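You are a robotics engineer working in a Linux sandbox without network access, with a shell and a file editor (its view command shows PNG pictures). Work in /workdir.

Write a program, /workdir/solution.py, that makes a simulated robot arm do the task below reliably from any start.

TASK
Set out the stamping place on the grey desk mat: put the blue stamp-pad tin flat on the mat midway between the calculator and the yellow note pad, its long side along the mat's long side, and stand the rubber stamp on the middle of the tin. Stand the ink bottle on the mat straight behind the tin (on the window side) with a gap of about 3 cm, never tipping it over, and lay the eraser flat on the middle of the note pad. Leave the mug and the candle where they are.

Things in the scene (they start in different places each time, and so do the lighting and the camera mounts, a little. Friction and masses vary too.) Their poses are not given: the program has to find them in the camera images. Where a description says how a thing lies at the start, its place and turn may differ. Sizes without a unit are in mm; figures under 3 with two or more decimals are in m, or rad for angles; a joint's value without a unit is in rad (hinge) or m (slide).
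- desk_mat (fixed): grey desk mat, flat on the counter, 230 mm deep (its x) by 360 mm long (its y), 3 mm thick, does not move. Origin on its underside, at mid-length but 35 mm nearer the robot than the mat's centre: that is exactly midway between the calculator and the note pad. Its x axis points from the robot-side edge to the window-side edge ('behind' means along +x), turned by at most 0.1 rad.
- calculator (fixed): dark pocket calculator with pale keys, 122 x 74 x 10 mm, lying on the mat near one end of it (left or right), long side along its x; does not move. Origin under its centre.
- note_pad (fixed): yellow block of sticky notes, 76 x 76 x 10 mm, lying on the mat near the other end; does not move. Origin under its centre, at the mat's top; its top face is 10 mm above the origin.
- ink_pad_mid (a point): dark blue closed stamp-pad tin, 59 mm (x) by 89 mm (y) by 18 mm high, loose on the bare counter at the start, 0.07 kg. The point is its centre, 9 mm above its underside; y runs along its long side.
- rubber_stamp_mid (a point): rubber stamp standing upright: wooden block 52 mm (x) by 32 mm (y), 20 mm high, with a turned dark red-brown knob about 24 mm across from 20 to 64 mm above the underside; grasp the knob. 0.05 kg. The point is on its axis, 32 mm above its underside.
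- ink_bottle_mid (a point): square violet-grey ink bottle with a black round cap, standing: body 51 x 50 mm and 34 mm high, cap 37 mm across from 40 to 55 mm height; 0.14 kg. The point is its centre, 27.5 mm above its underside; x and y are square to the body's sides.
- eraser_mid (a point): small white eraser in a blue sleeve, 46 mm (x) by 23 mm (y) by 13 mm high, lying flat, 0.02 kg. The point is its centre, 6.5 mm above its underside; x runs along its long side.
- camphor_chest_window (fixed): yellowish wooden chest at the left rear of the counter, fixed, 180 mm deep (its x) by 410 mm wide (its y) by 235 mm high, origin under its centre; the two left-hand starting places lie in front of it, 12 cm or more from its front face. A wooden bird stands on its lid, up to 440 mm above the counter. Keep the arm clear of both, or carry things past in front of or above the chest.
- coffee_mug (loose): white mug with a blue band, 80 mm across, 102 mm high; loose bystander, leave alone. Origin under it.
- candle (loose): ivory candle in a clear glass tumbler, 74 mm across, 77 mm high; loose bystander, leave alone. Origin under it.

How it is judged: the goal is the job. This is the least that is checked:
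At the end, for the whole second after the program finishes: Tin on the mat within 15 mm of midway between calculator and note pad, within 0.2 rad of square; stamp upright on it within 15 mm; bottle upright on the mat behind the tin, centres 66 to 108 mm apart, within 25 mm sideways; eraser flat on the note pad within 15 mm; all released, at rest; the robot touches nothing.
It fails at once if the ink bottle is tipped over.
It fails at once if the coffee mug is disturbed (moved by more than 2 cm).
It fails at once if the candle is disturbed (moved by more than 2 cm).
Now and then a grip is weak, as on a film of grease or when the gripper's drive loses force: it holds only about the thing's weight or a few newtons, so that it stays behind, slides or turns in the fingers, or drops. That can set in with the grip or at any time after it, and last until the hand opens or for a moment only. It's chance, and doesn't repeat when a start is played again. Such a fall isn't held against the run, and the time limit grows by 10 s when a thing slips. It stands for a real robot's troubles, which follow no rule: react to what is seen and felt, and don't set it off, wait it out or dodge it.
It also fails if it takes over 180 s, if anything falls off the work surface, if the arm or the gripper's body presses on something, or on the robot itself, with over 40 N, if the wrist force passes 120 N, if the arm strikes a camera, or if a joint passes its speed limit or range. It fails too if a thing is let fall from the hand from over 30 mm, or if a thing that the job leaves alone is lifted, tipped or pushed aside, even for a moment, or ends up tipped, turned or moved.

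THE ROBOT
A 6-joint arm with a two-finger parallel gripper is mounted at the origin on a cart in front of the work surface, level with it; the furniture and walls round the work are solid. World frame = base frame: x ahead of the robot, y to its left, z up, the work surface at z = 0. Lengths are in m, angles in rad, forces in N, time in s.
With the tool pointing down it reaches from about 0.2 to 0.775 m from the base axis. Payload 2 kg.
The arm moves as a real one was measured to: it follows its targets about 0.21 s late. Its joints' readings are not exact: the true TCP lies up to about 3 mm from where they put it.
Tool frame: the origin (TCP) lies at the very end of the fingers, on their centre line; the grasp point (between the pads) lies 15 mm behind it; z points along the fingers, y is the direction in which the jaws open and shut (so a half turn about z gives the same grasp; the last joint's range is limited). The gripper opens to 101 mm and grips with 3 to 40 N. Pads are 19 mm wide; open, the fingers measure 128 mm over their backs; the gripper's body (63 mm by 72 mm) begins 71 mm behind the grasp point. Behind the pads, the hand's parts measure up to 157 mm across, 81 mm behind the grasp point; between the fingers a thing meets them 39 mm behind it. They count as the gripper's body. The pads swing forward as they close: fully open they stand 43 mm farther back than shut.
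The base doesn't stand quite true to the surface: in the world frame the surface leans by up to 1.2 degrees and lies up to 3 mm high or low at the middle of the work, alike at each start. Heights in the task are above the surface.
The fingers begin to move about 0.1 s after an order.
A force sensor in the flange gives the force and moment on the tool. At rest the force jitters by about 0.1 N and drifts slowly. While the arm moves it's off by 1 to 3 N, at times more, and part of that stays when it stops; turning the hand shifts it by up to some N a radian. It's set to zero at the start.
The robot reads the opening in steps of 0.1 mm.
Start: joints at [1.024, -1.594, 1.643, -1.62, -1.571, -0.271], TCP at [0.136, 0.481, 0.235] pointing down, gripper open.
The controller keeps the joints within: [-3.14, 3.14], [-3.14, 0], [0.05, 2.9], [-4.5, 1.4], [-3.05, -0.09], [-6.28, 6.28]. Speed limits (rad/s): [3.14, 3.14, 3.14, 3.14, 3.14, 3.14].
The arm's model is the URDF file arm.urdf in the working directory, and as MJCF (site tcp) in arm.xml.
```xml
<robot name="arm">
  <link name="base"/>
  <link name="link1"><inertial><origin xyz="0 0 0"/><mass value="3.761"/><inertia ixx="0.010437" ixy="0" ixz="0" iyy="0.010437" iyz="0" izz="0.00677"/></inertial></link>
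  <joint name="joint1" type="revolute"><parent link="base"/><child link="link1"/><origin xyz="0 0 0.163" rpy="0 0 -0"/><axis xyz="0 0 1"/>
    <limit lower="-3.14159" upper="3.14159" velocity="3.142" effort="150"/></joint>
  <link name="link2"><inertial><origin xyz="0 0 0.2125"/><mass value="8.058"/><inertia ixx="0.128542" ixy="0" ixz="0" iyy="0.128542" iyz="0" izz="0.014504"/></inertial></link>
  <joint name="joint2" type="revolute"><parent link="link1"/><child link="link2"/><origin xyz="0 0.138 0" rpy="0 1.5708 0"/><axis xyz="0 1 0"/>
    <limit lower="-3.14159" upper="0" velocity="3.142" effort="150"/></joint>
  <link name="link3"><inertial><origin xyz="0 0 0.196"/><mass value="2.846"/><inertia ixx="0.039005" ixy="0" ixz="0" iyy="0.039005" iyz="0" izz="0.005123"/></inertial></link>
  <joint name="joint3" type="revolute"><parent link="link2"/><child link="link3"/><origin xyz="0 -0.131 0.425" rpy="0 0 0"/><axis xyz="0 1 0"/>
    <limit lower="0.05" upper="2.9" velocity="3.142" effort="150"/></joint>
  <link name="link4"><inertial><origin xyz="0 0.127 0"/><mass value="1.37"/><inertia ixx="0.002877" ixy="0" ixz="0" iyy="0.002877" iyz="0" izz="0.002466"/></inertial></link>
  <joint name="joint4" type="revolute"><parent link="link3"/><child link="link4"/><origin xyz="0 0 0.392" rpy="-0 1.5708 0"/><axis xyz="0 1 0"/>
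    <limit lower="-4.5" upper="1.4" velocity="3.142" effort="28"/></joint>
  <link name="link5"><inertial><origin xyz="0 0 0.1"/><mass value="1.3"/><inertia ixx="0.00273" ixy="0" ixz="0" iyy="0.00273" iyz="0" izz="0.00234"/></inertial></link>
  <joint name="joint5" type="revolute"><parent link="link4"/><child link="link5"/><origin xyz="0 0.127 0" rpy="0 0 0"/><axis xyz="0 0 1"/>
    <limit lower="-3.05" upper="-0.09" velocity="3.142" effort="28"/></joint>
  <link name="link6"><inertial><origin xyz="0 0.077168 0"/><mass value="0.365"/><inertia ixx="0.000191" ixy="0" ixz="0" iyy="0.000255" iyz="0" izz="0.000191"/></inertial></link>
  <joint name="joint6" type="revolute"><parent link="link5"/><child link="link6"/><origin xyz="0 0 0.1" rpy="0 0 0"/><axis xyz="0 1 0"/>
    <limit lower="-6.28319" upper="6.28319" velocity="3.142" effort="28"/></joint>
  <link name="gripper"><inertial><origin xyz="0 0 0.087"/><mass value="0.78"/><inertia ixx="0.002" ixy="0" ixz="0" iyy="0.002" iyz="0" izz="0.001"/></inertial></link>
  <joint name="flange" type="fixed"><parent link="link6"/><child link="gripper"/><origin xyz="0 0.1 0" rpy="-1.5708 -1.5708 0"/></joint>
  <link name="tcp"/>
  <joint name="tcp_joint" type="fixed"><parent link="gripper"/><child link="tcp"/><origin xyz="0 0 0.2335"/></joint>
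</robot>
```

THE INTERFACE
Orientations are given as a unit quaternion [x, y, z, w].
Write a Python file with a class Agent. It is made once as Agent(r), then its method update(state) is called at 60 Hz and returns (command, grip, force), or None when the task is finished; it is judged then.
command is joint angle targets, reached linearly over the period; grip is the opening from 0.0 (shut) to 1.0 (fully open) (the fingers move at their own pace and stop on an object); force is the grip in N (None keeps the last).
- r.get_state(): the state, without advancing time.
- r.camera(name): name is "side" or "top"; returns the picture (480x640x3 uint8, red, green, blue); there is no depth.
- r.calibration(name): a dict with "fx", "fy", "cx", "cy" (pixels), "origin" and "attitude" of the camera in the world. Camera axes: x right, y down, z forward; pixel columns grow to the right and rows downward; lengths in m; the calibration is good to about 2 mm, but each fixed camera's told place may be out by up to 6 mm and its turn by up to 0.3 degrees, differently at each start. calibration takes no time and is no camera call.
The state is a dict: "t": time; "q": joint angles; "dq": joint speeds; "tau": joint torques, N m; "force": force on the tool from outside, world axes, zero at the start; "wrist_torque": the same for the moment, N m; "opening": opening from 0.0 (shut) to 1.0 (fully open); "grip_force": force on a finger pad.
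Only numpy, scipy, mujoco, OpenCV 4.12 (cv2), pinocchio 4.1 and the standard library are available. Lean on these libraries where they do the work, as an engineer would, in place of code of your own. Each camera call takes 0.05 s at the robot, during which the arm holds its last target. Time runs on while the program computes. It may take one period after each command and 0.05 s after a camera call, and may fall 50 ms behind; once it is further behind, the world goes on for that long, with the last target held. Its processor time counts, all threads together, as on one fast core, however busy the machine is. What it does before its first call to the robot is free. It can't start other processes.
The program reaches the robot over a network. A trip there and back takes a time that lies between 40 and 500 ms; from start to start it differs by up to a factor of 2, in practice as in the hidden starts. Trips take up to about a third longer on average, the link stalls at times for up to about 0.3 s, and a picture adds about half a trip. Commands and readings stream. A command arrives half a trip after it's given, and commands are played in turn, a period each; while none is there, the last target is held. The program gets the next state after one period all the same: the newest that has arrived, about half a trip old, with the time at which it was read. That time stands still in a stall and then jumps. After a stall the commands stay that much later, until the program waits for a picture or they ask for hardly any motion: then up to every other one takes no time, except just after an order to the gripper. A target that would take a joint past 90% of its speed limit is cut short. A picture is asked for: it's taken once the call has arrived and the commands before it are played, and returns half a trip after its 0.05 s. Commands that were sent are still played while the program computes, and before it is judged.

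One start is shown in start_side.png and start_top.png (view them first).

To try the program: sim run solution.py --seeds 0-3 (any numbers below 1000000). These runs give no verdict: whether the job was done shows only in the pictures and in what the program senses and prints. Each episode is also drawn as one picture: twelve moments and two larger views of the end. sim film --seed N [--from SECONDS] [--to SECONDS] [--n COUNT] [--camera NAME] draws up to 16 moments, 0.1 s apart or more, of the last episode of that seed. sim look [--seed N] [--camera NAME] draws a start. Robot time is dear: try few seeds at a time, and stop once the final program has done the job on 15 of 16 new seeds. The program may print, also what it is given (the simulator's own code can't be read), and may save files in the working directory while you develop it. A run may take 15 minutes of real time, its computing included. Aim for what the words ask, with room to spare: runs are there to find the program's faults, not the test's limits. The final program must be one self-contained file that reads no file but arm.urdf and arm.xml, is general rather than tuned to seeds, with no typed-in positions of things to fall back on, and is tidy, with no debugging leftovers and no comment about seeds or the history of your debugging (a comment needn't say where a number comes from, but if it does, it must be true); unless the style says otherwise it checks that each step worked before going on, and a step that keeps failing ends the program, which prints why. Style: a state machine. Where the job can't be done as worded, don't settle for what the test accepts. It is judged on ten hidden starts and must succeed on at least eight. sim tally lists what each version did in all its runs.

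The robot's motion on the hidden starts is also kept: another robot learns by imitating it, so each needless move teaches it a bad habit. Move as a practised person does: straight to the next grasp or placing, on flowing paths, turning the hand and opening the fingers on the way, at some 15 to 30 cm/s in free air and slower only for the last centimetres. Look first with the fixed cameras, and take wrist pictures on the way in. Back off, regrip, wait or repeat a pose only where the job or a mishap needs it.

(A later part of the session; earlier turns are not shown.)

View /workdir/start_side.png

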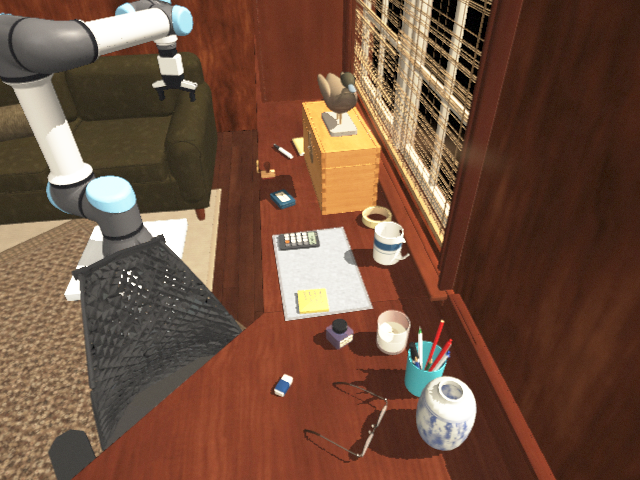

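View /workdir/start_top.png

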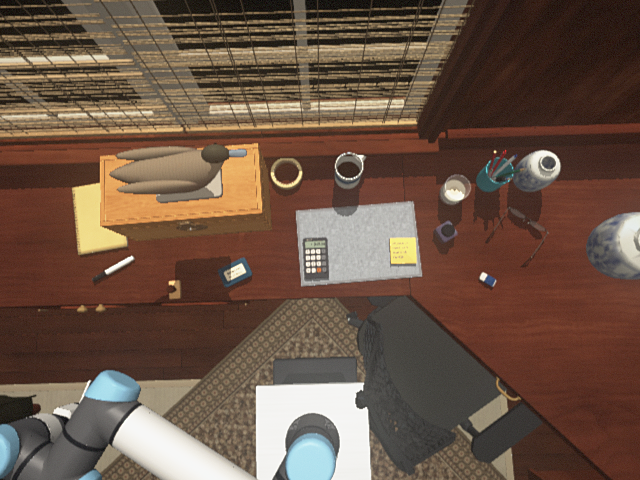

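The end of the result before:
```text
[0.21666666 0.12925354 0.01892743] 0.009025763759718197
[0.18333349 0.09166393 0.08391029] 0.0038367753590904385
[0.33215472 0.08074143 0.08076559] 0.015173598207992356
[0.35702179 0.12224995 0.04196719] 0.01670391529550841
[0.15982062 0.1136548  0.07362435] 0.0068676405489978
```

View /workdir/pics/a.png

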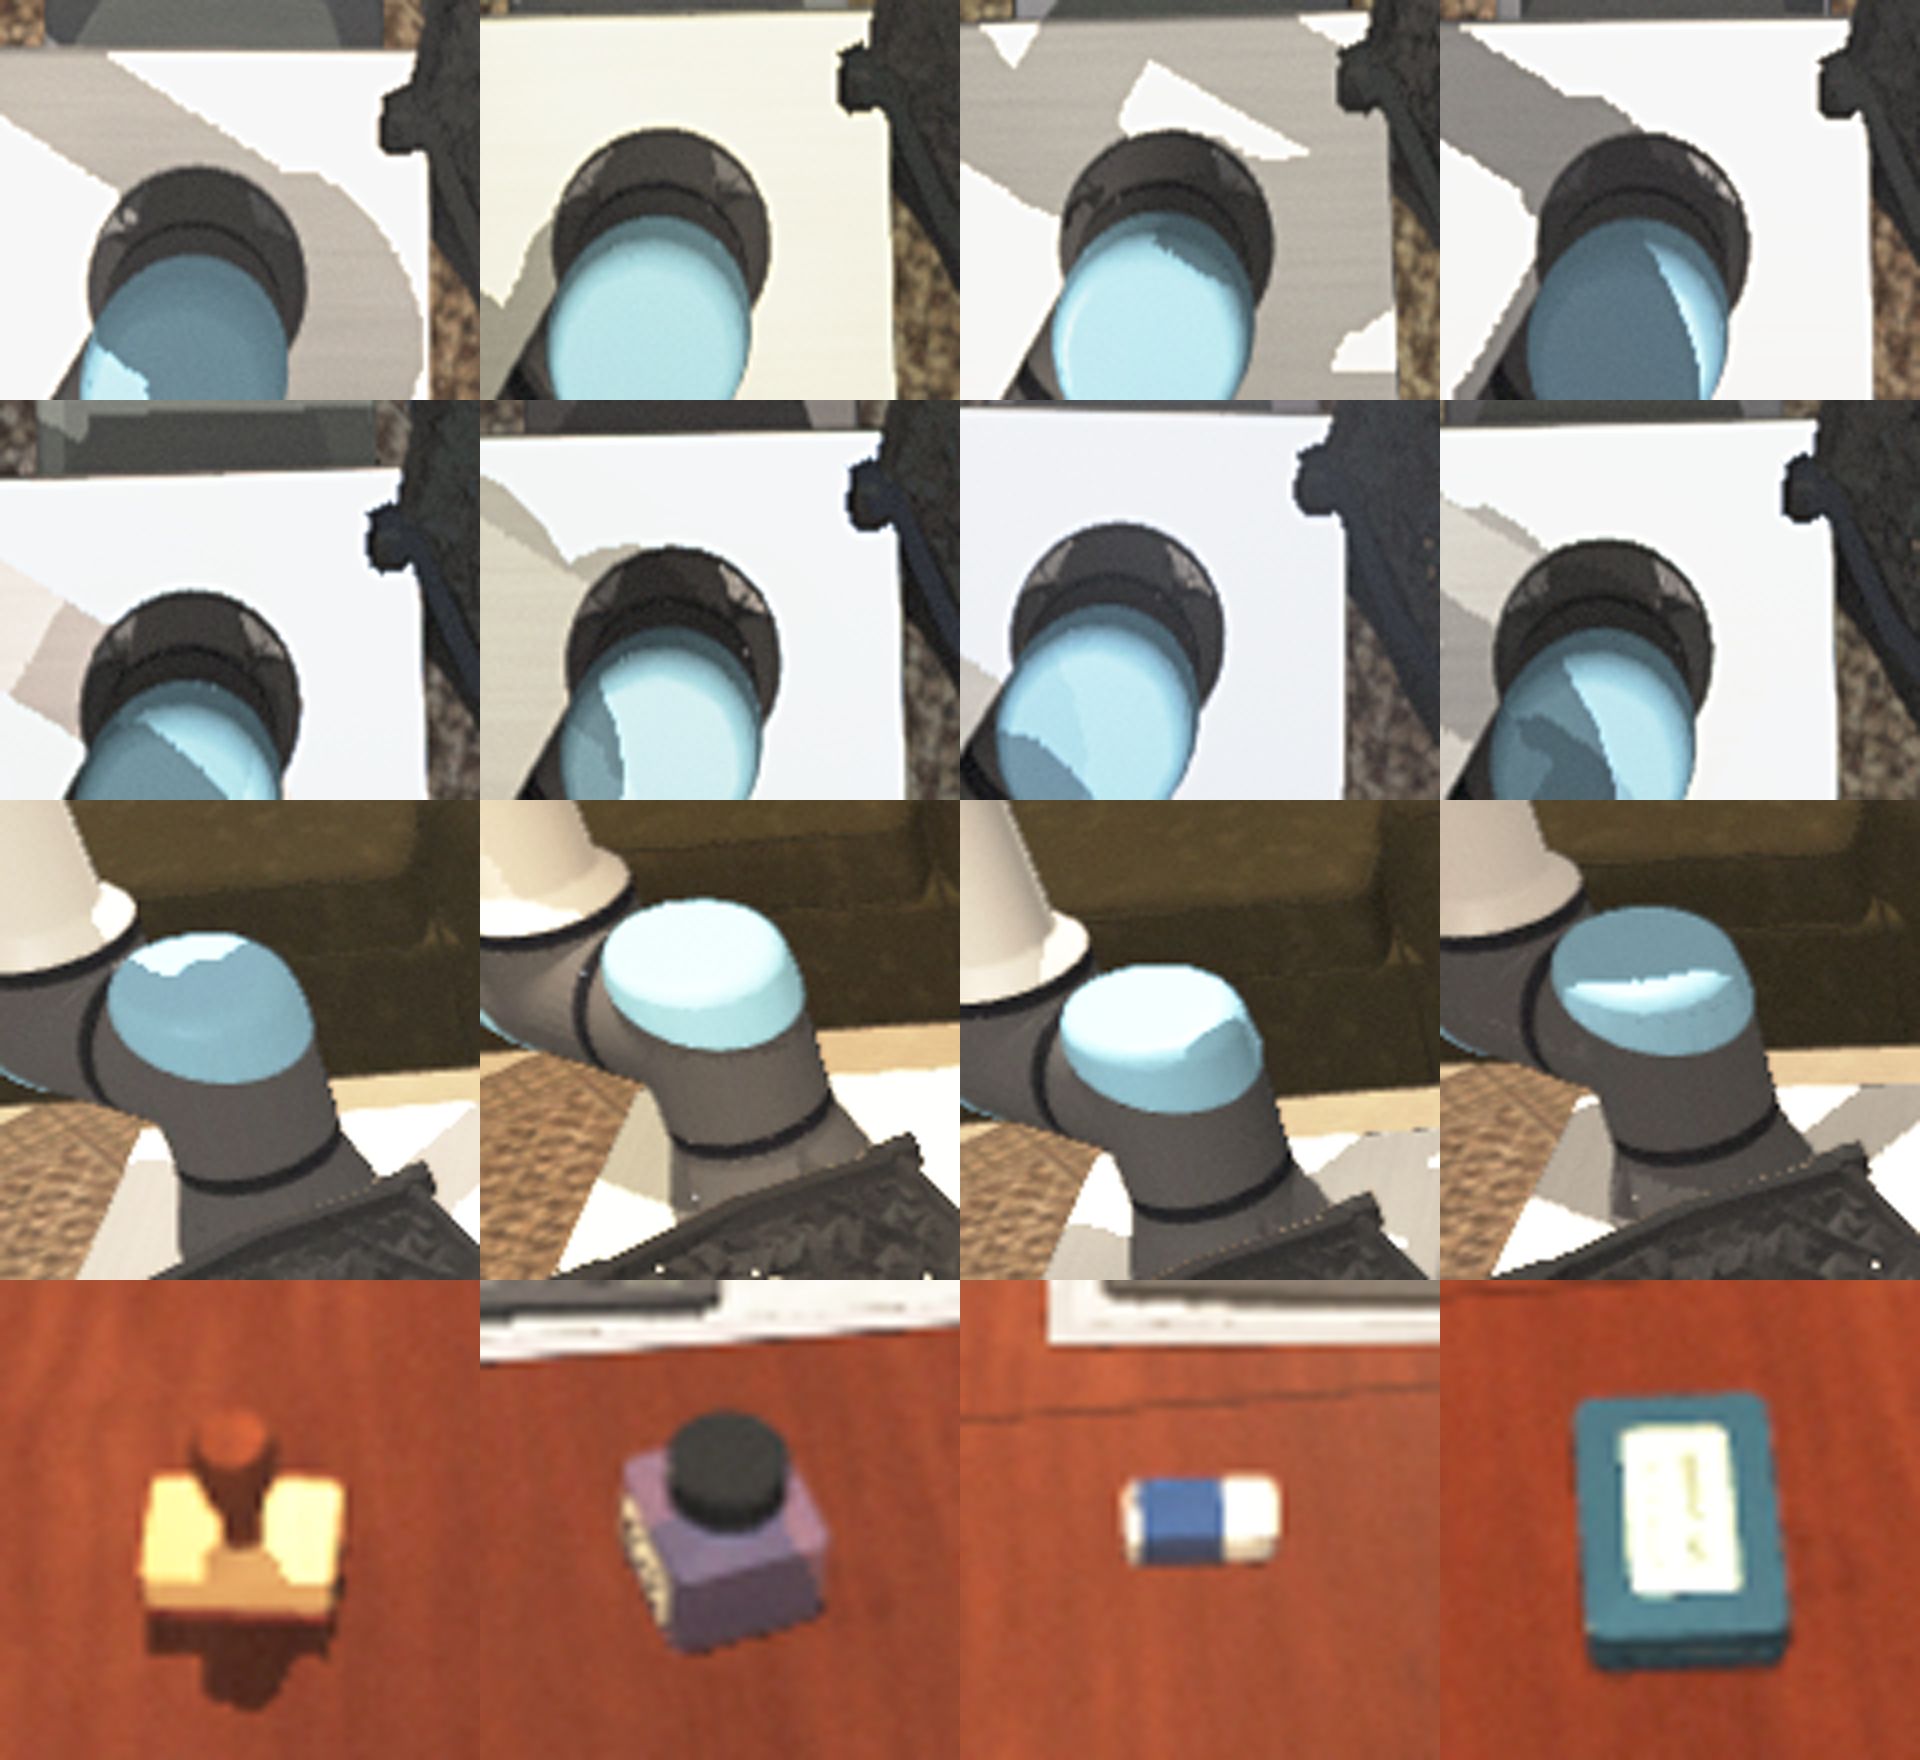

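```bash
cd /workdir; cat > dev/p1.py <<'E'
"""Set out the stamping place: tin, ink bottle, eraser and stamp onto the desk mat.

Things are found by fitting small coloured solid models to the pictures. A state
machine (Agent) then moves them one by one and checks each step by touch and sight.

A thing's pose is (x, y, z of its underside, yaw). A hand pose is (x, y, z of the
TCP, direction of the jaws), always with the fingers pointing down.
"""
from dataclasses import dataclass
from enum import Enum, auto
from itertools import product
from typing import Callable

import cv2
import mujoco
import numpy as np
from scipy.interpolate import BSpline
from scipy.ndimage import distance_transform_edt, gaussian_filter1d
from scipy.optimize import least_squares
from scipy.spatial.transform import Rotation

cv2.setNumThreads(1)

RATE = 60
MM = 1e-3


class JobFailed(Exception):
    """The job cannot go on; the message says why."""


# ---------------------------------------------------------------- geometry

def counter_height(xy):
    """Height of the counter, which leans a little in the base frame (measured by touch)."""
    return -0.0002 - 0.002 * xy[..., 0] + 0.0067 * xy[..., 1]


def heading(angle):
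    return np.array([np.cos(angle), np.sin(angle)])


def wrap(angle, period):
    return (angle + period / 2) % period - period / 2


def transform(points, pose):
    """Points given in the frame of a pose, or of each of many poses, in the world."""
    x, y, z, yaw = np.moveaxis(np.asarray(pose, float), -1, 0)[..., None]
    c, s = np.cos(yaw), np.sin(yaw)
    u, v, w = points.T
    return np.stack([x + c * u - s * v, y + s * u + c * v, z + w], -1)


def box(size_x, size_y, bottom, top, x=0):
    """Corners of a box given in mm."""
    return MM * np.array(list(product((x - size_x / 2, x + size_x / 2),
                                      (-size_y / 2, size_y / 2), (bottom, top))))


def turned(*rings):
    """Points on a round solid given as (diameter, height) rings in mm."""
    angles = np.linspace(0, 2 * np.pi, 12, endpoint=False)
    return MM * np.array([[*(d / 2 * heading(a)), z] for d, z in rings for a in angles])


@dataclass
class Obstacle:
    """An upright prism, with rounded corners if radius is not zero."""
    pose: np.ndarray
    size: np.ndarray
    radius: float = 0.0

    def outline_distance(self, points):
        offset, yaw = points[..., :2] - self.pose[:2], self.pose[3]
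        u = np.abs(offset @ heading(yaw)) - self.size[0] / 2 + self.radius
        v = np.abs(offset @ heading(yaw + np.pi / 2)) - self.size[1] / 2 + self.radius
        outside = np.hypot(np.maximum(u, 0), np.maximum(v, 0))
        return outside + np.minimum(np.maximum(u, v), 0) - self.radius

    def distance(self, points):
        return np.maximum(self.outline_distance(points),
                          points[..., 2] - self.pose[2] - self.size[2])


# ---------------------------------------------------------------- the things

@dataclass
class Model:
    """What a thing looks like."""
    size: np.ndarray    # bounding box
    parts: list         # (points of a convex solid, colour), painted in this order
    key: Callable       # hue (degrees), saturation, value -> mask of a telling colour
    key_width: float    # width of the patch of that colour
    key_height: float   # and its height above the counter
    period: float       # the thing looks the same after this turn; 0 if it is round

    def obstacle(self, pose):
        return Obstacle(pose, self.size, 0.0 if self.period else self.size[0] / 2)


def within(value, low, high):
    return (value >= low) & (value <= high)


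WHITE, KNOB = (240, 240, 225), (105, 45, 32)
MODELS = {
    "mat": Model(MM * np.array([230, 360, 3]), [(box(230, 360, 0, 3), (185, 180, 178))],
                 lambda h, s, v: ((s < 0.25) & (v > 75)) | within(h, 48, 70),
                 0.30, 0.003, np.pi),
    "note pad": Model(MM * np.array([76, 76, 10]), [(box(76, 76, 0, 10), (245, 235, 115))],
                      lambda h, s, v: within(h, 38, 70) & (s > 0.3) & (v > 100),
                      0.076, 0.013, np.pi / 2),
    "tin": Model(MM * np.array([59, 89, 18]),
                 [(box(59, 89, 0, 18), (45, 85, 105)), (box(33, 60, 18, 18), WHITE)],
                 lambda h, s, v: within(h, 175, 225) & (s > 0.25) & (v < 170),
                 0.085, 0.018, np.pi),
    "bottle": Model(MM * np.array([51, 50, 55]),
                    [(box(51, 50, 0, 34), (95, 72, 100)),
                     (turned((37, 38), (37, 55)), (45, 43, 42))],
                    lambda h, s, v: (s * v < 16) & (v < 75),
                    0.037, 0.055, np.pi / 2),
    "eraser": Model(MM * np.array([46, 23, 13]),
                    [(box(46, 23, 0, 13), WHITE), (box(26, 23.5, 0, 13, -5.5), (45, 72, 135))],
                    lambda h, s, v: within(h, 210, 250) & (s > 0.28),
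                    0.024, 0.013, 2 * np.pi),
    "stamp": Model(MM * np.array([52, 32, 64]),
                   [(box(52, 32, 4, 20), (245, 205, 130)),
                    (turned((13, 20), (24, 50), (24, 58), (14, 64)), KNOB)],
                   lambda h, s, v: within(h, 24, 56) & (s > 0.28) & (v > 110),
                   0.048, 0.020, np.pi),
    "mug": Model(MM * np.array([80, 80, 102]),
                 [(turned((80, 0), (80, 102)), (200, 200, 195)),
                  (turned((62, 80)), (75, 55, 42))],
                 lambda h, s, v: (s < 0.25) & (v > 90),
                 0.095, 0.070, 0.0),
    "candle": Model(MM * np.array([74, 74, 77]),
                    [(turned((74, 0), (74, 77)), (175, 135, 120)),
                     (turned((66, 6), (66, 50)), WHITE)],
                    lambda h, s, v: (s < 0.32) & (v > 150),
                    0.068, 0.045, 0.0),
}
CALCULATOR_SIZE = MM * np.array([122, 74, 10])
CHEST_HEIGHT = 0.44     # with the bird on it
FOOT_RADIUS = 0.0745    # of the robot's own base


# ---------------------------------------------------------------- seeing

class Camera:
    """A pinhole camera with its calibration as told."""

    def __init__(self, calibration):
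        self.origin = np.array(calibration["origin"])
        self.axes = Rotation.from_quat(calibration["attitude"]).as_matrix()
        self.focal = np.array([calibration["fx"], calibration["fy"]])
        self.centre = np.array([calibration["cx"], calibration["cy"]])

    def project(self, points):
        local = (points - self.origin) @ self.axes
        return local[..., :2] / local[..., 2:] * self.focal + self.centre

    def sample(self, picture, points):
        """The colours seen at a 2-D grid of world points."""
        return cv2.remap(picture, self.project(points).astype(np.float32), None, cv2.INTER_LINEAR)

    def sensitivity(self, point):
        """How a point of known height moves in x and y with the camera's shift and turn."""
        ray = point - self.origin
        along_ray = np.c_[np.eye(2), -ray[:2] / ray[2]]
        return along_ray @ np.c_[np.eye(3), np.cross(np.eye(3), ray).T]


class Fit:
    """Compares a thing's painted model with the part of a picture round a guessed pose."""
    EDGE_BLUR = 1.8     # pixels
    NOISE = 18.0        # colour difference beyond which a pixel counts less

    def __init__(self, camera, picture, model, poses, slack, backdrop):
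        """poses are all those the thing may have, give or take slack pixels."""
        self.camera, self.model = camera, model
        solid = np.vstack([points for points, _ in model.parts])
        outline = camera.project(transform(solid, poses)).reshape(-1, 2)
        low = np.maximum(outline.min(0) - slack - 5, 0).astype(int)
        high = (outline.max(0) + slack + 6).astype(int)
        patch = np.ascontiguousarray(picture[low[1]:high[1], low[0]:high[0]])
        inside = np.zeros(patch.shape[:2], np.uint8)
        cv2.fillConvexPoly(inside, cv2.convexHull(np.round(outline - low).astype(np.int32)), 1)
        region = distance_transform_edt(1 - inside) <= slack
        nearest_outside = distance_transform_edt(region, return_indices=True)[1]
        self.pixels = (np.argwhere(region)[:, ::-1] + low).T.astype(float)
        self.seen = patch[region].astype(float)
        self.ground = cv2.medianBlur(patch, 3)[tuple(nearest_outside)][region].astype(float)
        for points, colour in backdrop:
            self.ground += self.coverage(points)[:, None] * (colour - self.ground)
        self.usual_colours = np.array([colour for _, colour in model.parts], float)
        self.colours = self.usual_colours

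    def coverage(self, points):
        """The share of each pixel that a convex solid covers."""
        corners = self.camera.project(points)
        hull = corners[cv2.convexHull(corners.astype(np.float32), returnPoints=False).ravel()]
        edges = np.roll(hull, -1, 0) - hull
        normals = edges[:, ::-1] * [1, -1] / np.linalg.norm(edges, axis=1, keepdims=True)
        distance = (normals @ self.pixels - np.sum(normals * hull, 1, keepdims=True)).max(0)
        return np.clip(0.5 - distance / self.EDGE_BLUR, 0, 1)

    def layers(self, pose):
        """The share of each pixel that shows each part, and the ground left showing."""
        shares, free = [], 1.0
        for points, _ in reversed(self.model.parts):
            shares.insert(0, free * self.coverage(transform(points, pose)))
            free = free - shares[0]
        return np.stack(shares, 1), free[:, None] * self.ground

    def mismatch(self, painted):
        """Colour differences, with most of what a shadow could explain taken out."""
        shade = np.einsum("ij,ij->i", painted, self.seen) / (np.einsum("ij,ij->i", painted, painted) + 1)
        shade = 0.3 + 0.7 * np.clip(shade, 0.55, 1.2)
        return ((self.seen - shade[:, None] * painted) / self.NOISE).ravel()

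    def residual(self, pose):
        shares, ground = self.layers(pose)
        return self.mismatch(shares @ self.colours + ground)

    def score(self, pose):
        """How much of the patch the thing explains: 1 is all, 0 no more than bare ground."""
        with_thing, bare = (np.sum(np.hypot(1, r) - 1)
                            for r in (self.residual(pose), self.mismatch(self.ground)))
        return 1 - with_thing / (bare + 1)

    def adapt_colours(self, pose):
        shares, ground = self.layers(pose)
        prior = 8 * np.eye(len(self.colours))
        self.colours = np.linalg.solve(shares.T @ shares + prior,
                                       shares.T @ (self.seen - ground) + prior @ self.usual_colours)

    def refine(self, pose):
        steps = np.array([[MM, 0, 0, 0], [0, MM, 0, 0], [0, 0, 0, 2 * MM / self.model.size[0]]])
        steps = 3 * steps[:3 if self.model.period else 2]
        best = least_squares(lambda x: self.residual(pose + x @ steps), np.zeros(len(steps)),
                             loss="soft_l1", ftol=1e-3, max_nfev=15)
        return pose + best.x @ steps


class View:
    """One picture, and the ways of finding things in it."""
    CELL = 3 * MM
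    GRID = np.stack(np.meshgrid(np.arange(0.22, 0.90, CELL), np.arange(-0.72, 0.72, CELL),
                                indexing="ij"), -1)
    GOOD_SCORE = 0.45

    def __init__(self, camera, picture):
        self.camera, self.picture = camera, picture

    def colour_map(self, key, height):
        """Where on a level plane above the counter the picture has a key colour."""
        plane = np.dstack([self.GRID, counter_height(self.GRID) + height])
        plan = self.camera.sample(cv2.GaussianBlur(self.picture, (3, 3), 0.6), plane)
        return key(*cv2.split(cv2.cvtColor(plan.astype(np.float32), cv2.COLOR_RGB2HSV)))

    def candidates(self, model, reach):
        """Places with a patch of the thing's key colour of about the right size, best first."""
        mask = self.colour_map(model.key, model.key_height).astype(np.float32)
        width = int(model.key_width / self.CELL) | 1
        response = cv2.blur(mask, (width,) * 2) - 1.5 * cv2.blur(mask, (2 * width + 1,) * 2)
        response = cv2.blur(response, (width // 2 | 1,) * 2)
        response[np.linalg.norm(self.GRID, axis=-1) > reach] = 0
        for _ in range(5):
            _, peak, _, (column, row) = cv2.minMaxLoc(response)
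            if peak < 0.05:
                return
            yield self.GRID[row, column]
            cv2.circle(response, (column, row), width, 0, -1)

    def fit(self, model, poses, slack=4, backdrop=()):
        """The pose that explains the picture best, starting from some guesses, and its score."""
        rough = Fit(self.camera, self.picture, model, poses, slack, backdrop)
        pose = rough.refine(max(poses, key=rough.score))
        fine = Fit(self.camera, self.picture, model, [pose], 3, backdrop)
        score = fine.score(pose)
        fine.adapt_colours(pose)
        return fine.refine(pose), score

    def find_mat(self):
        model = MODELS["mat"]
        mask = self.colour_map(model.key, model.key_height).astype(np.float32)
        cells = tuple(int(size / self.CELL) | 1 for size in model.size[1::-1])
        column, row = cv2.minMaxLoc(cv2.blur(mask, cells, borderType=cv2.BORDER_CONSTANT))[3]
        xy = self.GRID[row, column]
        guesses = [np.r_[xy, counter_height(xy), yaw] for yaw in (-0.07, 0, 0.07)]
        pose, score = self.fit(model, guesses)
        if score < self.GOOD_SCORE:
            raise JobFailed("the mat is not to be seen")
        return pose

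    def find_chest(self):
        """The chest together with the bit of counter it hides."""
        mask = self.colour_map(lambda h, s, v: within(h, 22, 46) & (s > 0.3), 0.0).astype(np.uint8)
        mask[self.GRID[..., 0] < 0.45] = 0      # the floor in front of the counter is as yellow
        mask = cv2.morphologyEx(mask, cv2.MORPH_CLOSE, np.ones((3, 3), np.uint8))
        mask = cv2.morphologyEx(mask, cv2.MORPH_OPEN, np.ones((9, 9), np.uint8))
        outlines = cv2.findContours(mask, cv2.RETR_EXTERNAL, cv2.CHAIN_APPROX_SIMPLE)[0]
        if not outlines:
            raise JobFailed("the chest is not to be seen")
        columns, rows = max(outlines, key=cv2.contourArea)[:, 0].T
        centre, size, angle = cv2.minAreaRect(self.GRID[rows, columns].astype(np.float32))
        return Obstacle(np.r_[centre, 0, np.radians(angle)], np.r_[size, CHEST_HEIGHT])

    def find_foot(self):
        """Where the centre of the robot's dark foot appears on its pale cart, or None."""
        radii = FOOT_RADIUS + np.arange(-0.02, 0.02, MM / 4)
        spokes = heading(np.linspace(-1.4, 1.4, 48)).T
        points = np.dstack([spokes[:, None] * radii[:, None], np.zeros((len(spokes), len(radii)))])
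        brightness = self.camera.sample(self.picture, points).mean(-1)
        rim = spokes * radii[gaussian_filter1d(brightness, 8, order=1).argmax(1), None]
        best = least_squares(lambda c: np.linalg.norm(rim - c, axis=1) - FOOT_RADIUS,
                             np.zeros(2), loss="soft_l1", f_scale=MM)
        return best.x if np.median(np.abs(best.fun)) < 1.5 * MM else None


class Alignment:
    """Kalman estimate of both cameras' mounting errors and of the arm's offset in x and y."""
    TOP, SIDE, ARM = slice(0, 6), slice(6, 12), slice(12, 14)

    def __init__(self, top, side):
        self.top, self.side = top, side
        self.errors = np.zeros(14)
        self.covariance = np.diag(np.square(2 * (3 * [3 * MM] + 3 * [0.0026]) + 2 * [1.3 * MM]))

    def rows(self, part, block):
        rows = np.zeros((2, len(self.errors)))
        rows[:, part] = block
        return rows

    def top_rows(self, pose):
        return self.rows(self.TOP, self.top.sensitivity(pose[:3]))

    def arm_rows(self, pose):
        return self.top_rows(pose) + self.rows(self.ARM, np.eye(2))

    def measure(self, rows, value, noise):
        rows, value = np.atleast_2d(rows), np.atleast_1d(value)
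        spread = rows @ self.covariance @ rows.T + noise ** 2 * np.eye(len(value))
        surprise = value - rows @ self.errors
        if surprise @ np.linalg.solve(spread, surprise) < 16:
            gain = self.covariance @ rows.T @ np.linalg.inv(spread)
            self.errors += gain @ surprise
            self.covariance -= gain @ rows @ self.covariance

    def saw_foot(self, xy):
        self.measure(self.top_rows(np.zeros(3)), -xy, 0.8 * MM)

    def saw_twice(self, from_top, from_side):
        rows = self.top_rows(from_top) - self.rows(self.SIDE, self.side.sensitivity(from_side[:3]))
        self.measure(rows, from_side[:2] - from_top[:2], 2 * MM)

    def saw_placed(self, seen, hand):
        """A thing that was set down lies midway between where the jaws were."""
        jaws = heading(hand[3])
        self.measure(jaws @ self.arm_rows(seen), jaws @ (hand[:2] - seen[:2]), 1.2 * MM)

    def shift(self, pose):
        """What to add to a pose seen by the top camera to get the pose the arm goes to."""
        return np.r_[self.arm_rows(pose) @ self.errors, 0, self.errors[self.TOP][5]]


class Scene:
    """Where everything is and where it belongs."""
    ORDER = ("tin", "bottle", "eraser", "stamp")
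    MIDWAY_OFFSET = -0.035      # from the mat's centre along its x
    BOTTLE_GAP = 0.030
    PLACE_TOLERANCE, TURN_TOLERANCE = 0.009, 0.1

    def __init__(self, top, side):
        self.seen = {"mat": top.find_mat()}     # poses as the top camera has them
        self.chest = top.find_chest()
        for name in ("note pad", "candle", "mug", *self.ORDER):
            if not self.locate(top, name):
                raise JobFailed(f"the {name} is not to be seen")
        self.alignment = Alignment(top.camera, side.camera)
        foot = top.find_foot()
        if foot is not None:
            self.alignment.saw_foot(foot)
        for name in ("note pad", *self.ORDER):
            pose, score = side.fit(MODELS[name], [self.seen[name]], slack=6)
            if score > View.GOOD_SCORE:
                self.alignment.saw_twice(self.seen[name], pose)

    def pose(self, name):
        return self.seen[name] + self.alignment.shift(self.seen[name])

    def midway(self, mat):
        return mat + np.r_[self.MIDWAY_OFFSET * heading(mat[3]), MODELS["mat"].size[2], 0]

    def solids(self, poses):
        """The things at the given poses, and the calculator opposite the note pad."""
        solids = {name: MODELS[name].obstacle(pose) for name, pose in poses.items()}
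        if "note pad" in poses:
            midway = self.midway(poses["mat"])
            calculator = np.r_[2 * midway[:3] - poses["note pad"][:3], midway[3]]
            solids["calculator"] = Obstacle(calculator, CALCULATOR_SIZE)
        return solids

    def obstacles(self, without=None):
        solids = self.solids({name: self.pose(name) for name in self.seen})
        return [self.chest] + [s for name, s in solids.items() if name not in ("mat", without)]

    def support(self, name, xy):
        """The height at which the named thing rests when it is seen at xy."""
        return counter_height(xy) + sum(
            solid.size[2] for other, solid in self.solids(self.seen).items()
            if other != name and other in ("mat", "note pad", "calculator", "tin")
            and solid.outline_distance(xy) < 0)

    def locate(self, view, name):
        """Find a thing, trying its last known place first; False if it is not seen upright."""
        model = MODELS[name]
        yaws = np.arange(0, model.period, np.pi / 8) if model.period else [0.0]
        backdrop = []
        if name != "tin" and "tin" in self.seen:
            backdrop = [(transform(points, self.seen["tin"]), colour)
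                        for points, colour in MODELS["tin"].parts]

        def places():
            if name in self.seen:
                yield self.seen[name][:2]
            yield from view.candidates(model, 0.88 if name in ("mug", "candle") else 0.775)

        for xy in places():
            guesses = [np.r_[xy, self.support(name, xy), yaw] for yaw in yaws]
            pose, score = view.fit(model, guesses, backdrop=backdrop)
            if score > View.GOOD_SCORE:
                self.seen[name] = pose
                return True
        return False

    def expect(self, name, pose):
        """Note where the arm has left a thing."""
        self.seen[name] = pose - self.alignment.shift(pose)

    def goal(self, name):
        midway, tin = self.midway(self.pose("mat")), self.pose("tin")
        if name == "tin":
            return midway
        if name == "bottle":
            distance = (MODELS["tin"].size[0] + MODELS[name].size[0]) / 2 + self.BOTTLE_GAP
            return np.r_[tin[:2] + distance * heading(midway[3]), midway[2:]]
        under = "tin" if name == "stamp" else "note pad"
        return self.pose(under) + [0, 0, MODELS[under].size[2], 0]

    def turn_needed(self, name):
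        """Tin and bottle are set square to the mat; the others may point any way."""
        if name not in ("tin", "bottle"):
            return 0.0
        return wrap(self.goal(name)[3] - self.pose(name)[3], MODELS[name].period)

    def in_place(self, name):
        miss = np.linalg.norm((self.goal(name) - self.pose(name))[:2])
        askew = name == "tin" and abs(self.turn_needed(name)) > self.TURN_TOLERANCE
        return miss < self.PLACE_TOLERANCE and not askew
E
cat > dev/tv.py <<'E'
import os; os.environ['OMP_NUM_THREADS']='1'; os.environ['OPENBLAS_NUM_THREADS']='1'
import sys,pickle,time,glob,re; sys.path[:0]=['dev','.']
import importlib; S=importlib.import_module(sys.argv[1]); globals().update({k:v for k,v in vars(S).items() if k[0]!='_'})
np.set_printoptions(precision=1,suppress=True,linewidth=200)
rec=[]; of=View.fit
def fit(s,m,*a,**k):
    r=of(s,m,*a,**k); rec.append(([n for n in MODELS if MODELS[n] is m][0],s.camera.origin[1]<-.5,r)); return r
View.fit=fit
T=[];Z=[];res={}
for s in sorted(int(re.findall(r'\d+',f)[0]) for f in glob.glob('data/s*.pkl')):
    d=pickle.load(open(f'data/s{s}.pkl','rb')); rec.clear()
    top,side=[View(Camera(d[n+'_cal']),d[n]) for n in ('top','side')]
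    t=time.process_time()
    try: sc=Scene(top,side)
    except JobFailed as e: sc=None; print('FAIL',e)
    print(s,'%.2fs'%(time.process_time()-t),' '.join(('|' if sd else '')+n[:3]+'%d'%(100*r[1]) for n,sd,r in rec), *([top.find_foot()*1e3, sc.alignment.shift(sc.seen['mat'])[:2]*1e3] if sc else []))
    if not sc: continue
    A=sc.alignment
    for n,sd,r in rec:
        if sd and r[1]>.45: res.setdefault(n,[]).append(np.r_[1e3*(r[0][:2]+A.side.sensitivity(r[0][:3])@A.errors[6:12]-sc.pose(n)[:2]),np.degrees(wrap(r[0][3]-sc.seen[n][3],MODELS[n].period))])
    m=sc.midway(sc.seen['mat']); o=sc.seen['note pad']-m; res.setdefault('padrel',[]).append([1e3*o[:2]@heading(m[3]),1e3*abs(o[:2]@heading(m[3]+np.pi/2)),0])
    im=cv2.resize(d['top'][...,::-1],None,fx=3,fy=3,interpolation=cv2.INTER_CUBIC)
    def draw(P): cv2.polylines(im,[cv2.convexHull(((top.camera.project(P)*3+1)*16).astype('i4'))],True,(0,255,0),1,cv2.LINE_AA,4)
    for n,p in sc.seen.items():
        for pts,_ in MODELS[n].parts: draw(transform(pts,p))
    for o in (sc.chest,sc.solids(sc.seen)['calculator']): draw(transform(box(*o.size[:2]*1e3,0,0),o.pose))
    T.append(cv2.resize(im[380:1020,240:1680],None,fx=1/3,fy=1/3,interpolation=cv2.INTER_AREA))
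    Z.append(np.hstack([cv2.getRectSubPix(im,(120,110),tuple(top.camera.project(sc.seen[n][:3]+[0,0,.015])*3)) for n in sc.ORDER]))
for n,v in res.items(): print(n,len(v),np.mean(v,0),np.std(v,0),np.abs(v-np.mean(v,0)).max(0))
def mont(T,f):
    T=T+[T[0]*0]*(-len(T)%4); cv2.imwrite(f,np.vstack([np.hstack(T[i:i+4]) for i in range(0,len(T),4)]))
mont(T[:36],'pics/a.png');mont(T[36:],'pics/b.png');mont(Z,'pics/c.png')
E
python dev/tv.py p1
```

```text
0 0.28s mat94 not76 can96 mug31 mug73 tin93 bot67 era87 sta86 |not76 |tin82 |bot14 |era36 |sta72 [3.9 1.9] [-5.1 -0.3]
FAIL the mug is not to be seen
1 0.15s mat92 not83 can94 mug35 mug-8 mug17 mug-514 mug-249
2 0.31s mat93 not77 can95 mug34 mug-182 mug14 mug68 tin93 bot76 era50 sta91 |not75 |tin81 |bot31 |era41 |sta81 [5.2 2.1] [-5.3 -0.6]
3 0.25s mat93 not78 can96 mug35 mug-4 mug67 tin94 bot83 era90 sta91 |not80 |tin83 |bot43 |era75 |sta73 [ 0.3 -5.1] [-0.8  4.1]
4 0.27s mat94 not75 can95 mug35 mug-258 mug34 mug-25 mug62 tin94 bot72 era87 sta87 |not74 |tin79 |bot-3 |era80 |sta71 [-4.1  4.1] [ 3.2 -2.8]
5 0.26s mat92 not80 can93 mug36 mug-21 mug58 tin95 bot81 era88 sta89 |not68 |tin87 |bot40 |era79 |sta68 [0.7 1.9] [ 0.5 -1.8]
6 0.27s mat94 not77 can94 mug34 mug-258 mug29 mug57 tin94 bot76 era87 sta91 |not68 |tin89 |bot45 |era75 |sta76 [ 0.3 -3.3] [-0.3  2.3]
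7 0.27s mat94 not79 can95 mug35 mug-191 mug59 tin95 bot81 era89 sta88 |not74 |tin81 |bot40 |era55 |sta61 [ 2.7 -0.7] [-2.8  0.5]
99 0.26s mat93 not83 can86 mug40 mug52 tin89 bot68 era86 sta75 |not70 |tin89 |bot47 |era82 |sta86 [ 3.3 -1.4] [-3.5 -0.7]
100 0.27s mat92 not86 can91 mug31 mug0 mug59 tin91 bot59 era85 sta92 |not61 |tin84 |bot43 |era76 |sta70 [ 5.9 -3.5] [-5.2  1.1]
FAIL the mug is not to be seen
101 0.15s mat93 not78 can93 mug39 mug-112 mug20 mug3 mug-29
FAIL the mug is not to be seen
102 0.18s mat91 not79 can95 mug28 mug25 mug-1103 mug-179 mug-1398
103 0.24s mat94 not77 can95 mug36 mug65 tin95 bot82 era89 sta88 |not54 |tin82 |bot55 |era83 |sta71 [2.9 9.3] [-2.7 -7.9]
FAIL the mug is not to be seen
104 0.17s mat94 not81 can95 mug37 mug-178 mug-8 mug-37 mug-244
105 0.28s mat94 not80 can94 mug37 mug-234 mug2 mug-30 mug59 tin95 bot79 era89 sta88 |not73 |tin82 |bot46 |era79 |sta68 [ 3.4 -3.9] [-2.4  2.7]
FAIL the mug is not to be seen
106 0.16s mat90 not81 can95 mug30 mug-166 mug-35 mug-17 mug-248
107 0.28s mat94 not80 can94 mug39 mug-205 mug1 mug-5 mug62 tin96 bot82 era90 sta91 |not83 |tin87 |bot57 |era88 |sta79 [ 0.6 10.4] [-0.6 -7.9]
108 0.29s mat94 not78 can96 mug33 mug-181 mug2 mug-10 mug64 tin95 bot77 era90 sta91 |not76 |tin83 |bot41 |era85 |sta79 [1.5 5.2] [-2.5 -3.7]
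109 0.27s mat93 not81 can95 mug31 mug-214 mug64 tin95 bot77 era88 sta88 |not66 |tin84 |bot29 |era78 |sta74 [ 1.5 -1.8] [-1.5  0.7]
FAIL the mug is not to be seen
110 0.17s mat87 not81 can94 mug32 mug-164 mug11 mug-59 mug-40
111 0.27s mat92 not80 can93 mug34 mug69 tin93 bot58 era54 sta88 |not82 |tin88 |bot36 |era48 |sta86 [-4.2  8.1] [ 3.1 -5.8]
112 0.26s mat93 not76 can96 mug31 mug70 tin93 bot71 era90 sta84 |not60 |tin84 |bot30 |era52 |sta74 [1.9 3.4] [-0.7 -4.1]
113 0.27s mat93 not75 can96 mug33 mug-6 mug62 tin94 bot77 era90 sta91 |not78 |tin84 |bot25 |era80 |sta79 [-1.8 -3.3] [0.6 3.7]
114 0.30s mat93 not75 can95 mug33 mug-162 mug13 mug62 tin96 bot77 era91 sta89 |not65 |tin84 |bot45 |era67 |sta78 [0.8 4.9] [-1.1 -4.3]
FAIL the bottle is not to be seen
115 0.27s mat94 not76 can95 mug38 mug-166 mug-2 mug-17 mug61 tin96 bot-315 bot-230 bot-54
FAIL the eraser is not to be seen
116 0.24s mat93 not79 can94 mug28 mug-2 mug53 tin91 bot69 era37
117 0.33s mat93 not79 can94 mug40 mug-81 mug-5 mug-11 mug72 tin94 bot75 era90 sta-40 sta90 |not92 |tin86 |bot60 |era72 |sta82 [ 0.4 15.4] [  0.4 -11.1]
118 0.23s mat94 not77 can96 mug36 mug67 tin95 bot82 era90 sta91 |not81 |tin87 |bot50 |era74 |sta74 [2.2 4.8] [-2.6 -3.8]
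FAIL the mug is not to be seen
119 0.18s mat93 not79 can96 mug38 mug-260 mug9 mug-30 mug-49
FAIL the mug is not to be seen
120 0.17s mat93 not79 can94 mug39 mug-175 mug7 mug-18 mug16
121 0.28s mat94 not77 can96 mug26 mug-2 mug-119 mug69 tin92 bot66 era53 sta92 |not82 |tin84 |bot38 |era46 |sta82 [ 6.1 -4.7] [-5.7  3.3]
FAIL the mug is not to be seen
122 0.15s mat93 not82 can95 mug-8 mug28 mug-561 mug-311 mug-78
123 0.21s mat93 not78 can92 mug70 tin94 bot82 era89 sta93 |not83 |tin85 |bot33 |era55 |sta83 [1.7 0.2] [-2.1  0.4]
FAIL the mug is not to be seen
124 0.18s mat93 not82 can95 mug35 mug-1 mug-159 mug-194 mug-119
125 0.27s mat92 not81 can94 mug36 mug-5 mug-19 mug53 tin92 bot64 era85 sta89 |not77 |tin79 |bot22 |era78 |sta74 [ 0.5 12.5] [-0.  -8.1]
126 0.23s mat93 not78 can96 mug34 mug67 tin94 bot78 era49 sta87 |not63 |tin81 |bot30 |era50 |sta80 [0.8 0.6] [-0.5 -0.8]
127 0.29s mat93 not79 can96 mug29 mug-5 mug-157 mug70 tin92 bot78 era87 sta92 |not63 |tin86 |bot32 |era88 |sta81 [-2.   9.8] [ 1.8 -7.7]
128 0.23s mat94 not78 can96 mug35 mug-72 mug67 tin95 bot75 era87 sta86 |not60 |tin83 |bot4 |era76 |sta70 [1.5 1.5] [-0.9 -2.2]
129 0.24s mat93 not82 can93 mug38 mug-151 mug62 tin94 bot78 era90 sta89 |not83 |tin82 |bot27 |era80 |sta81 [ 1.3 -2.5] [-1.6  2.2]
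130 0.27s mat93 not78 can93 mug38 mug-70 mug7 mug62 tin96 bot87 era88 sta84 |not59 |tin83 |bot52 |era84 |sta78 [ 2.  -2.4] [-1.9  1.7]
FAIL the eraser is not to be seen
131 0.21s mat92 not83 can92 mug40 mug-128 mug-16 mug62 tin95 bot80 era41
132 0.24s mat93 not81 can95 mug29 mug70 tin94 bot79 era51 sta91 |not76 |tin87 |bot46 |era41 |sta80 [ 1.1 -1.1] [-0.4  0.3]
FAIL the mug is not to be seen
133 0.15s mat92 not85 can92 mug40 mug-12 mug-133 mug-26 mug-29
FAIL the mug is not to be seen
134 0.18s mat91 not79 can95 mug34 mug5 mug-120 mug-674 mug-52
135 0.25s mat90 not84 can94 mug25 mug-10 mug-67 mug71 tin91 bot57 era87 sta90 |not65 |tin83 |bot22 |era82 |sta78 [4.5 1.1] [-4.1 -1.4]
136 0.22s mat93 not77 can95 mug36 mug60 tin95 bot79 era45 sta91 |not75 |tin84 |bot43 |era47 |sta74 [1.4 8.2] [-1.7 -6.3]
FAIL the mug is not to be seen
137 0.17s mat93 not78 can95 mug33 mug-245 mug8 mug-65 mug-67
FAIL the tin is not to be seen
138 0.16s mat93 not76 can95 mug-21 mug29 mug-23 mug66 tin-12
139 0.25s mat92 not74 can95 mug20 mug59 tin93 bot75 era87 sta77 |not80 |tin83 |bot27 |era73 |sta68 [-12.4   4.3] [ 9.7 -3.6]
FAIL the mug is not to be seen
140 0.15s mat93 not83 can93 mug41 mug-1 mug-448 mug0 mug-42
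141 0.23s mat91 not82 can91 mug-2 mug70 tin84 bot84 era89 sta94 |not87 |tin81 |bot45 |era74 |sta87 [0.7 3.5] [-1.6 -2.7]
142 0.25s mat92 not80 can94 mug33 mug-4 mug59 tin91 bot71 era85 sta90 |not57 |tin72 |bot3 |era63 |sta63 [1.5 8.4] [-1.4 -7.5]
143 0.27s mat93 not80 can96 mug23 mug-10 mug-198 mug-29 mug68 tin91 bot73 era88 sta91 |not81 |tin84 |bot40 |era88 |sta79 [0.4 4.6] [-0.9 -2.4]
144 0.26s mat93 not78 can95 mug36 mug20 mug63 tin92 bot66 era89 sta88 |not83 |tin87 |bot52 |era68 |sta84 [2.6 3.8] [-2.4 -2.4]
145 0.28s mat93 not81 can95 mug39 mug-176 mug3 mug-20 mug57 tin95 bot81 era91 sta91 |not75 |tin67 |bot6 |era72 |sta72 [2.4 0.5] [-2.9 -0.3]
146 0.30s mat93 not77 can88 mug41 mug-23 mug-66 mug-3 mug64 tin91 bot79 era86 sta-20 sta83 |not86 |tin82 |bot33 |era76 |sta84 [ 2.8 -2.8] [-2.2  1.9]
FAIL the mug is not to be seen
147 0.16s mat93 not81 can95 mug35 mug-4 mug-107 mug-211 mug-19
148 0.26s mat93 not80 can94 mug43 mug-149 mug65 tin94 bot86 era90 sta90 |not80 |tin80 |bot17 |era83 |sta74 [ 0.3 11.8] [-1.9 -9.1]
149 0.27s mat93 not82 can96 mug36 mug-187 mug-1 mug63 tin95 bot78 era89 sta88 |not83 |tin80 |bot22 |era87 |sta81 [ 1.6 12.2] [ -1.1 -11.2]
150 0.25s mat93 not74 can95 mug33 mug-165 mug66 tin96 bot79 era93 sta90 |not60 |tin86 |bot36 |era68 |sta70 [-0.2  6. ] [-0.  -4.6]
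151 0.24s mat90 not83 can93 mug-11 mug73 tin91 bot75 era90 sta91 |not77 |tin85 |bot26 |era78 |sta85 [1.2 7. ] [-0.2 -7.1]
152 0.24s mat93 not82 can95 mug0 mug-65 mug60 tin94 bot83 era88 sta85 |not72 |tin87 |bot27 |era72 |sta70 [-2.   0.7] [ 1.5 -0.8]
FAIL the mug is not to be seen
153 0.16s mat92 not79 can94 mug29 mug-13 mug-78 mug-15 mug-216
154 0.30s mat94 not80 can95 mug34 mug-216 mug26 mug77 tin94 bot85 era89 sta-1 sta91 |not93 |tin88 |bot34 |era78 |sta83 [ 2.6 -0.9] [-2.5  1.1]
155 0.24s mat92 not75 can94 mug37 mug58 tin93 bot77 era90 sta88 |not76 |tin69 |bot52 |era69 |sta72 [-2.3 10.3] [ 1.6 -7.8]
156 0.26s mat93 not81 can95 mug-7 mug32 mug73 tin93 bot80 era90 sta92 |not91 |tin90 |bot64 |era84 |sta89 [4.8 0.6] [-5.  -0.5]
157 0.29s mat93 not70 can96 mug38 mug-190 mug75 tin94 bot68 era86 sta89 |not67 |tin83 |bot33 |era58 |sta75 [ 2.3 -3.7] [-2.7  2.9]
158 0.27s mat94 not79 can95 mug36 mug60 tin94 bot74 era88 sta90 |not88 |tin90 |bot49 |era90 |sta78 [-0.5 10.4] [-0.8 -7.5]
FAIL the mug is not to be seen
159 0.16s mat92 not81 can94 mug-5 mug-29 mug-170 mug36 mug-73
note pad 48 [-0.2 -5.6  0.1] [0.6 2.6 2.1] [1.4 6.3 5.8]
tin 48 [0.2 1.5 0. ] [0.8 2.1 0.9] [ 3.  11.3  2.9]
stamp 48 [-0.3  4.  -0.6] [1.4 3.6 3.3] [ 5.  13.8  8.3]
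padrel 48 [  0.5 138.5   0. ] [0.6 3.1 0. ] [2.  7.9 0. ]
eraser 45 [0.2 2.1 0.2] [1.2 2.6 2.6] [ 3.7 10.   7.8]
bottle 15 [ 0.2  1.5 -0.5] [0.9 1.1 3.7] [2.3 2.2 7.7]
```

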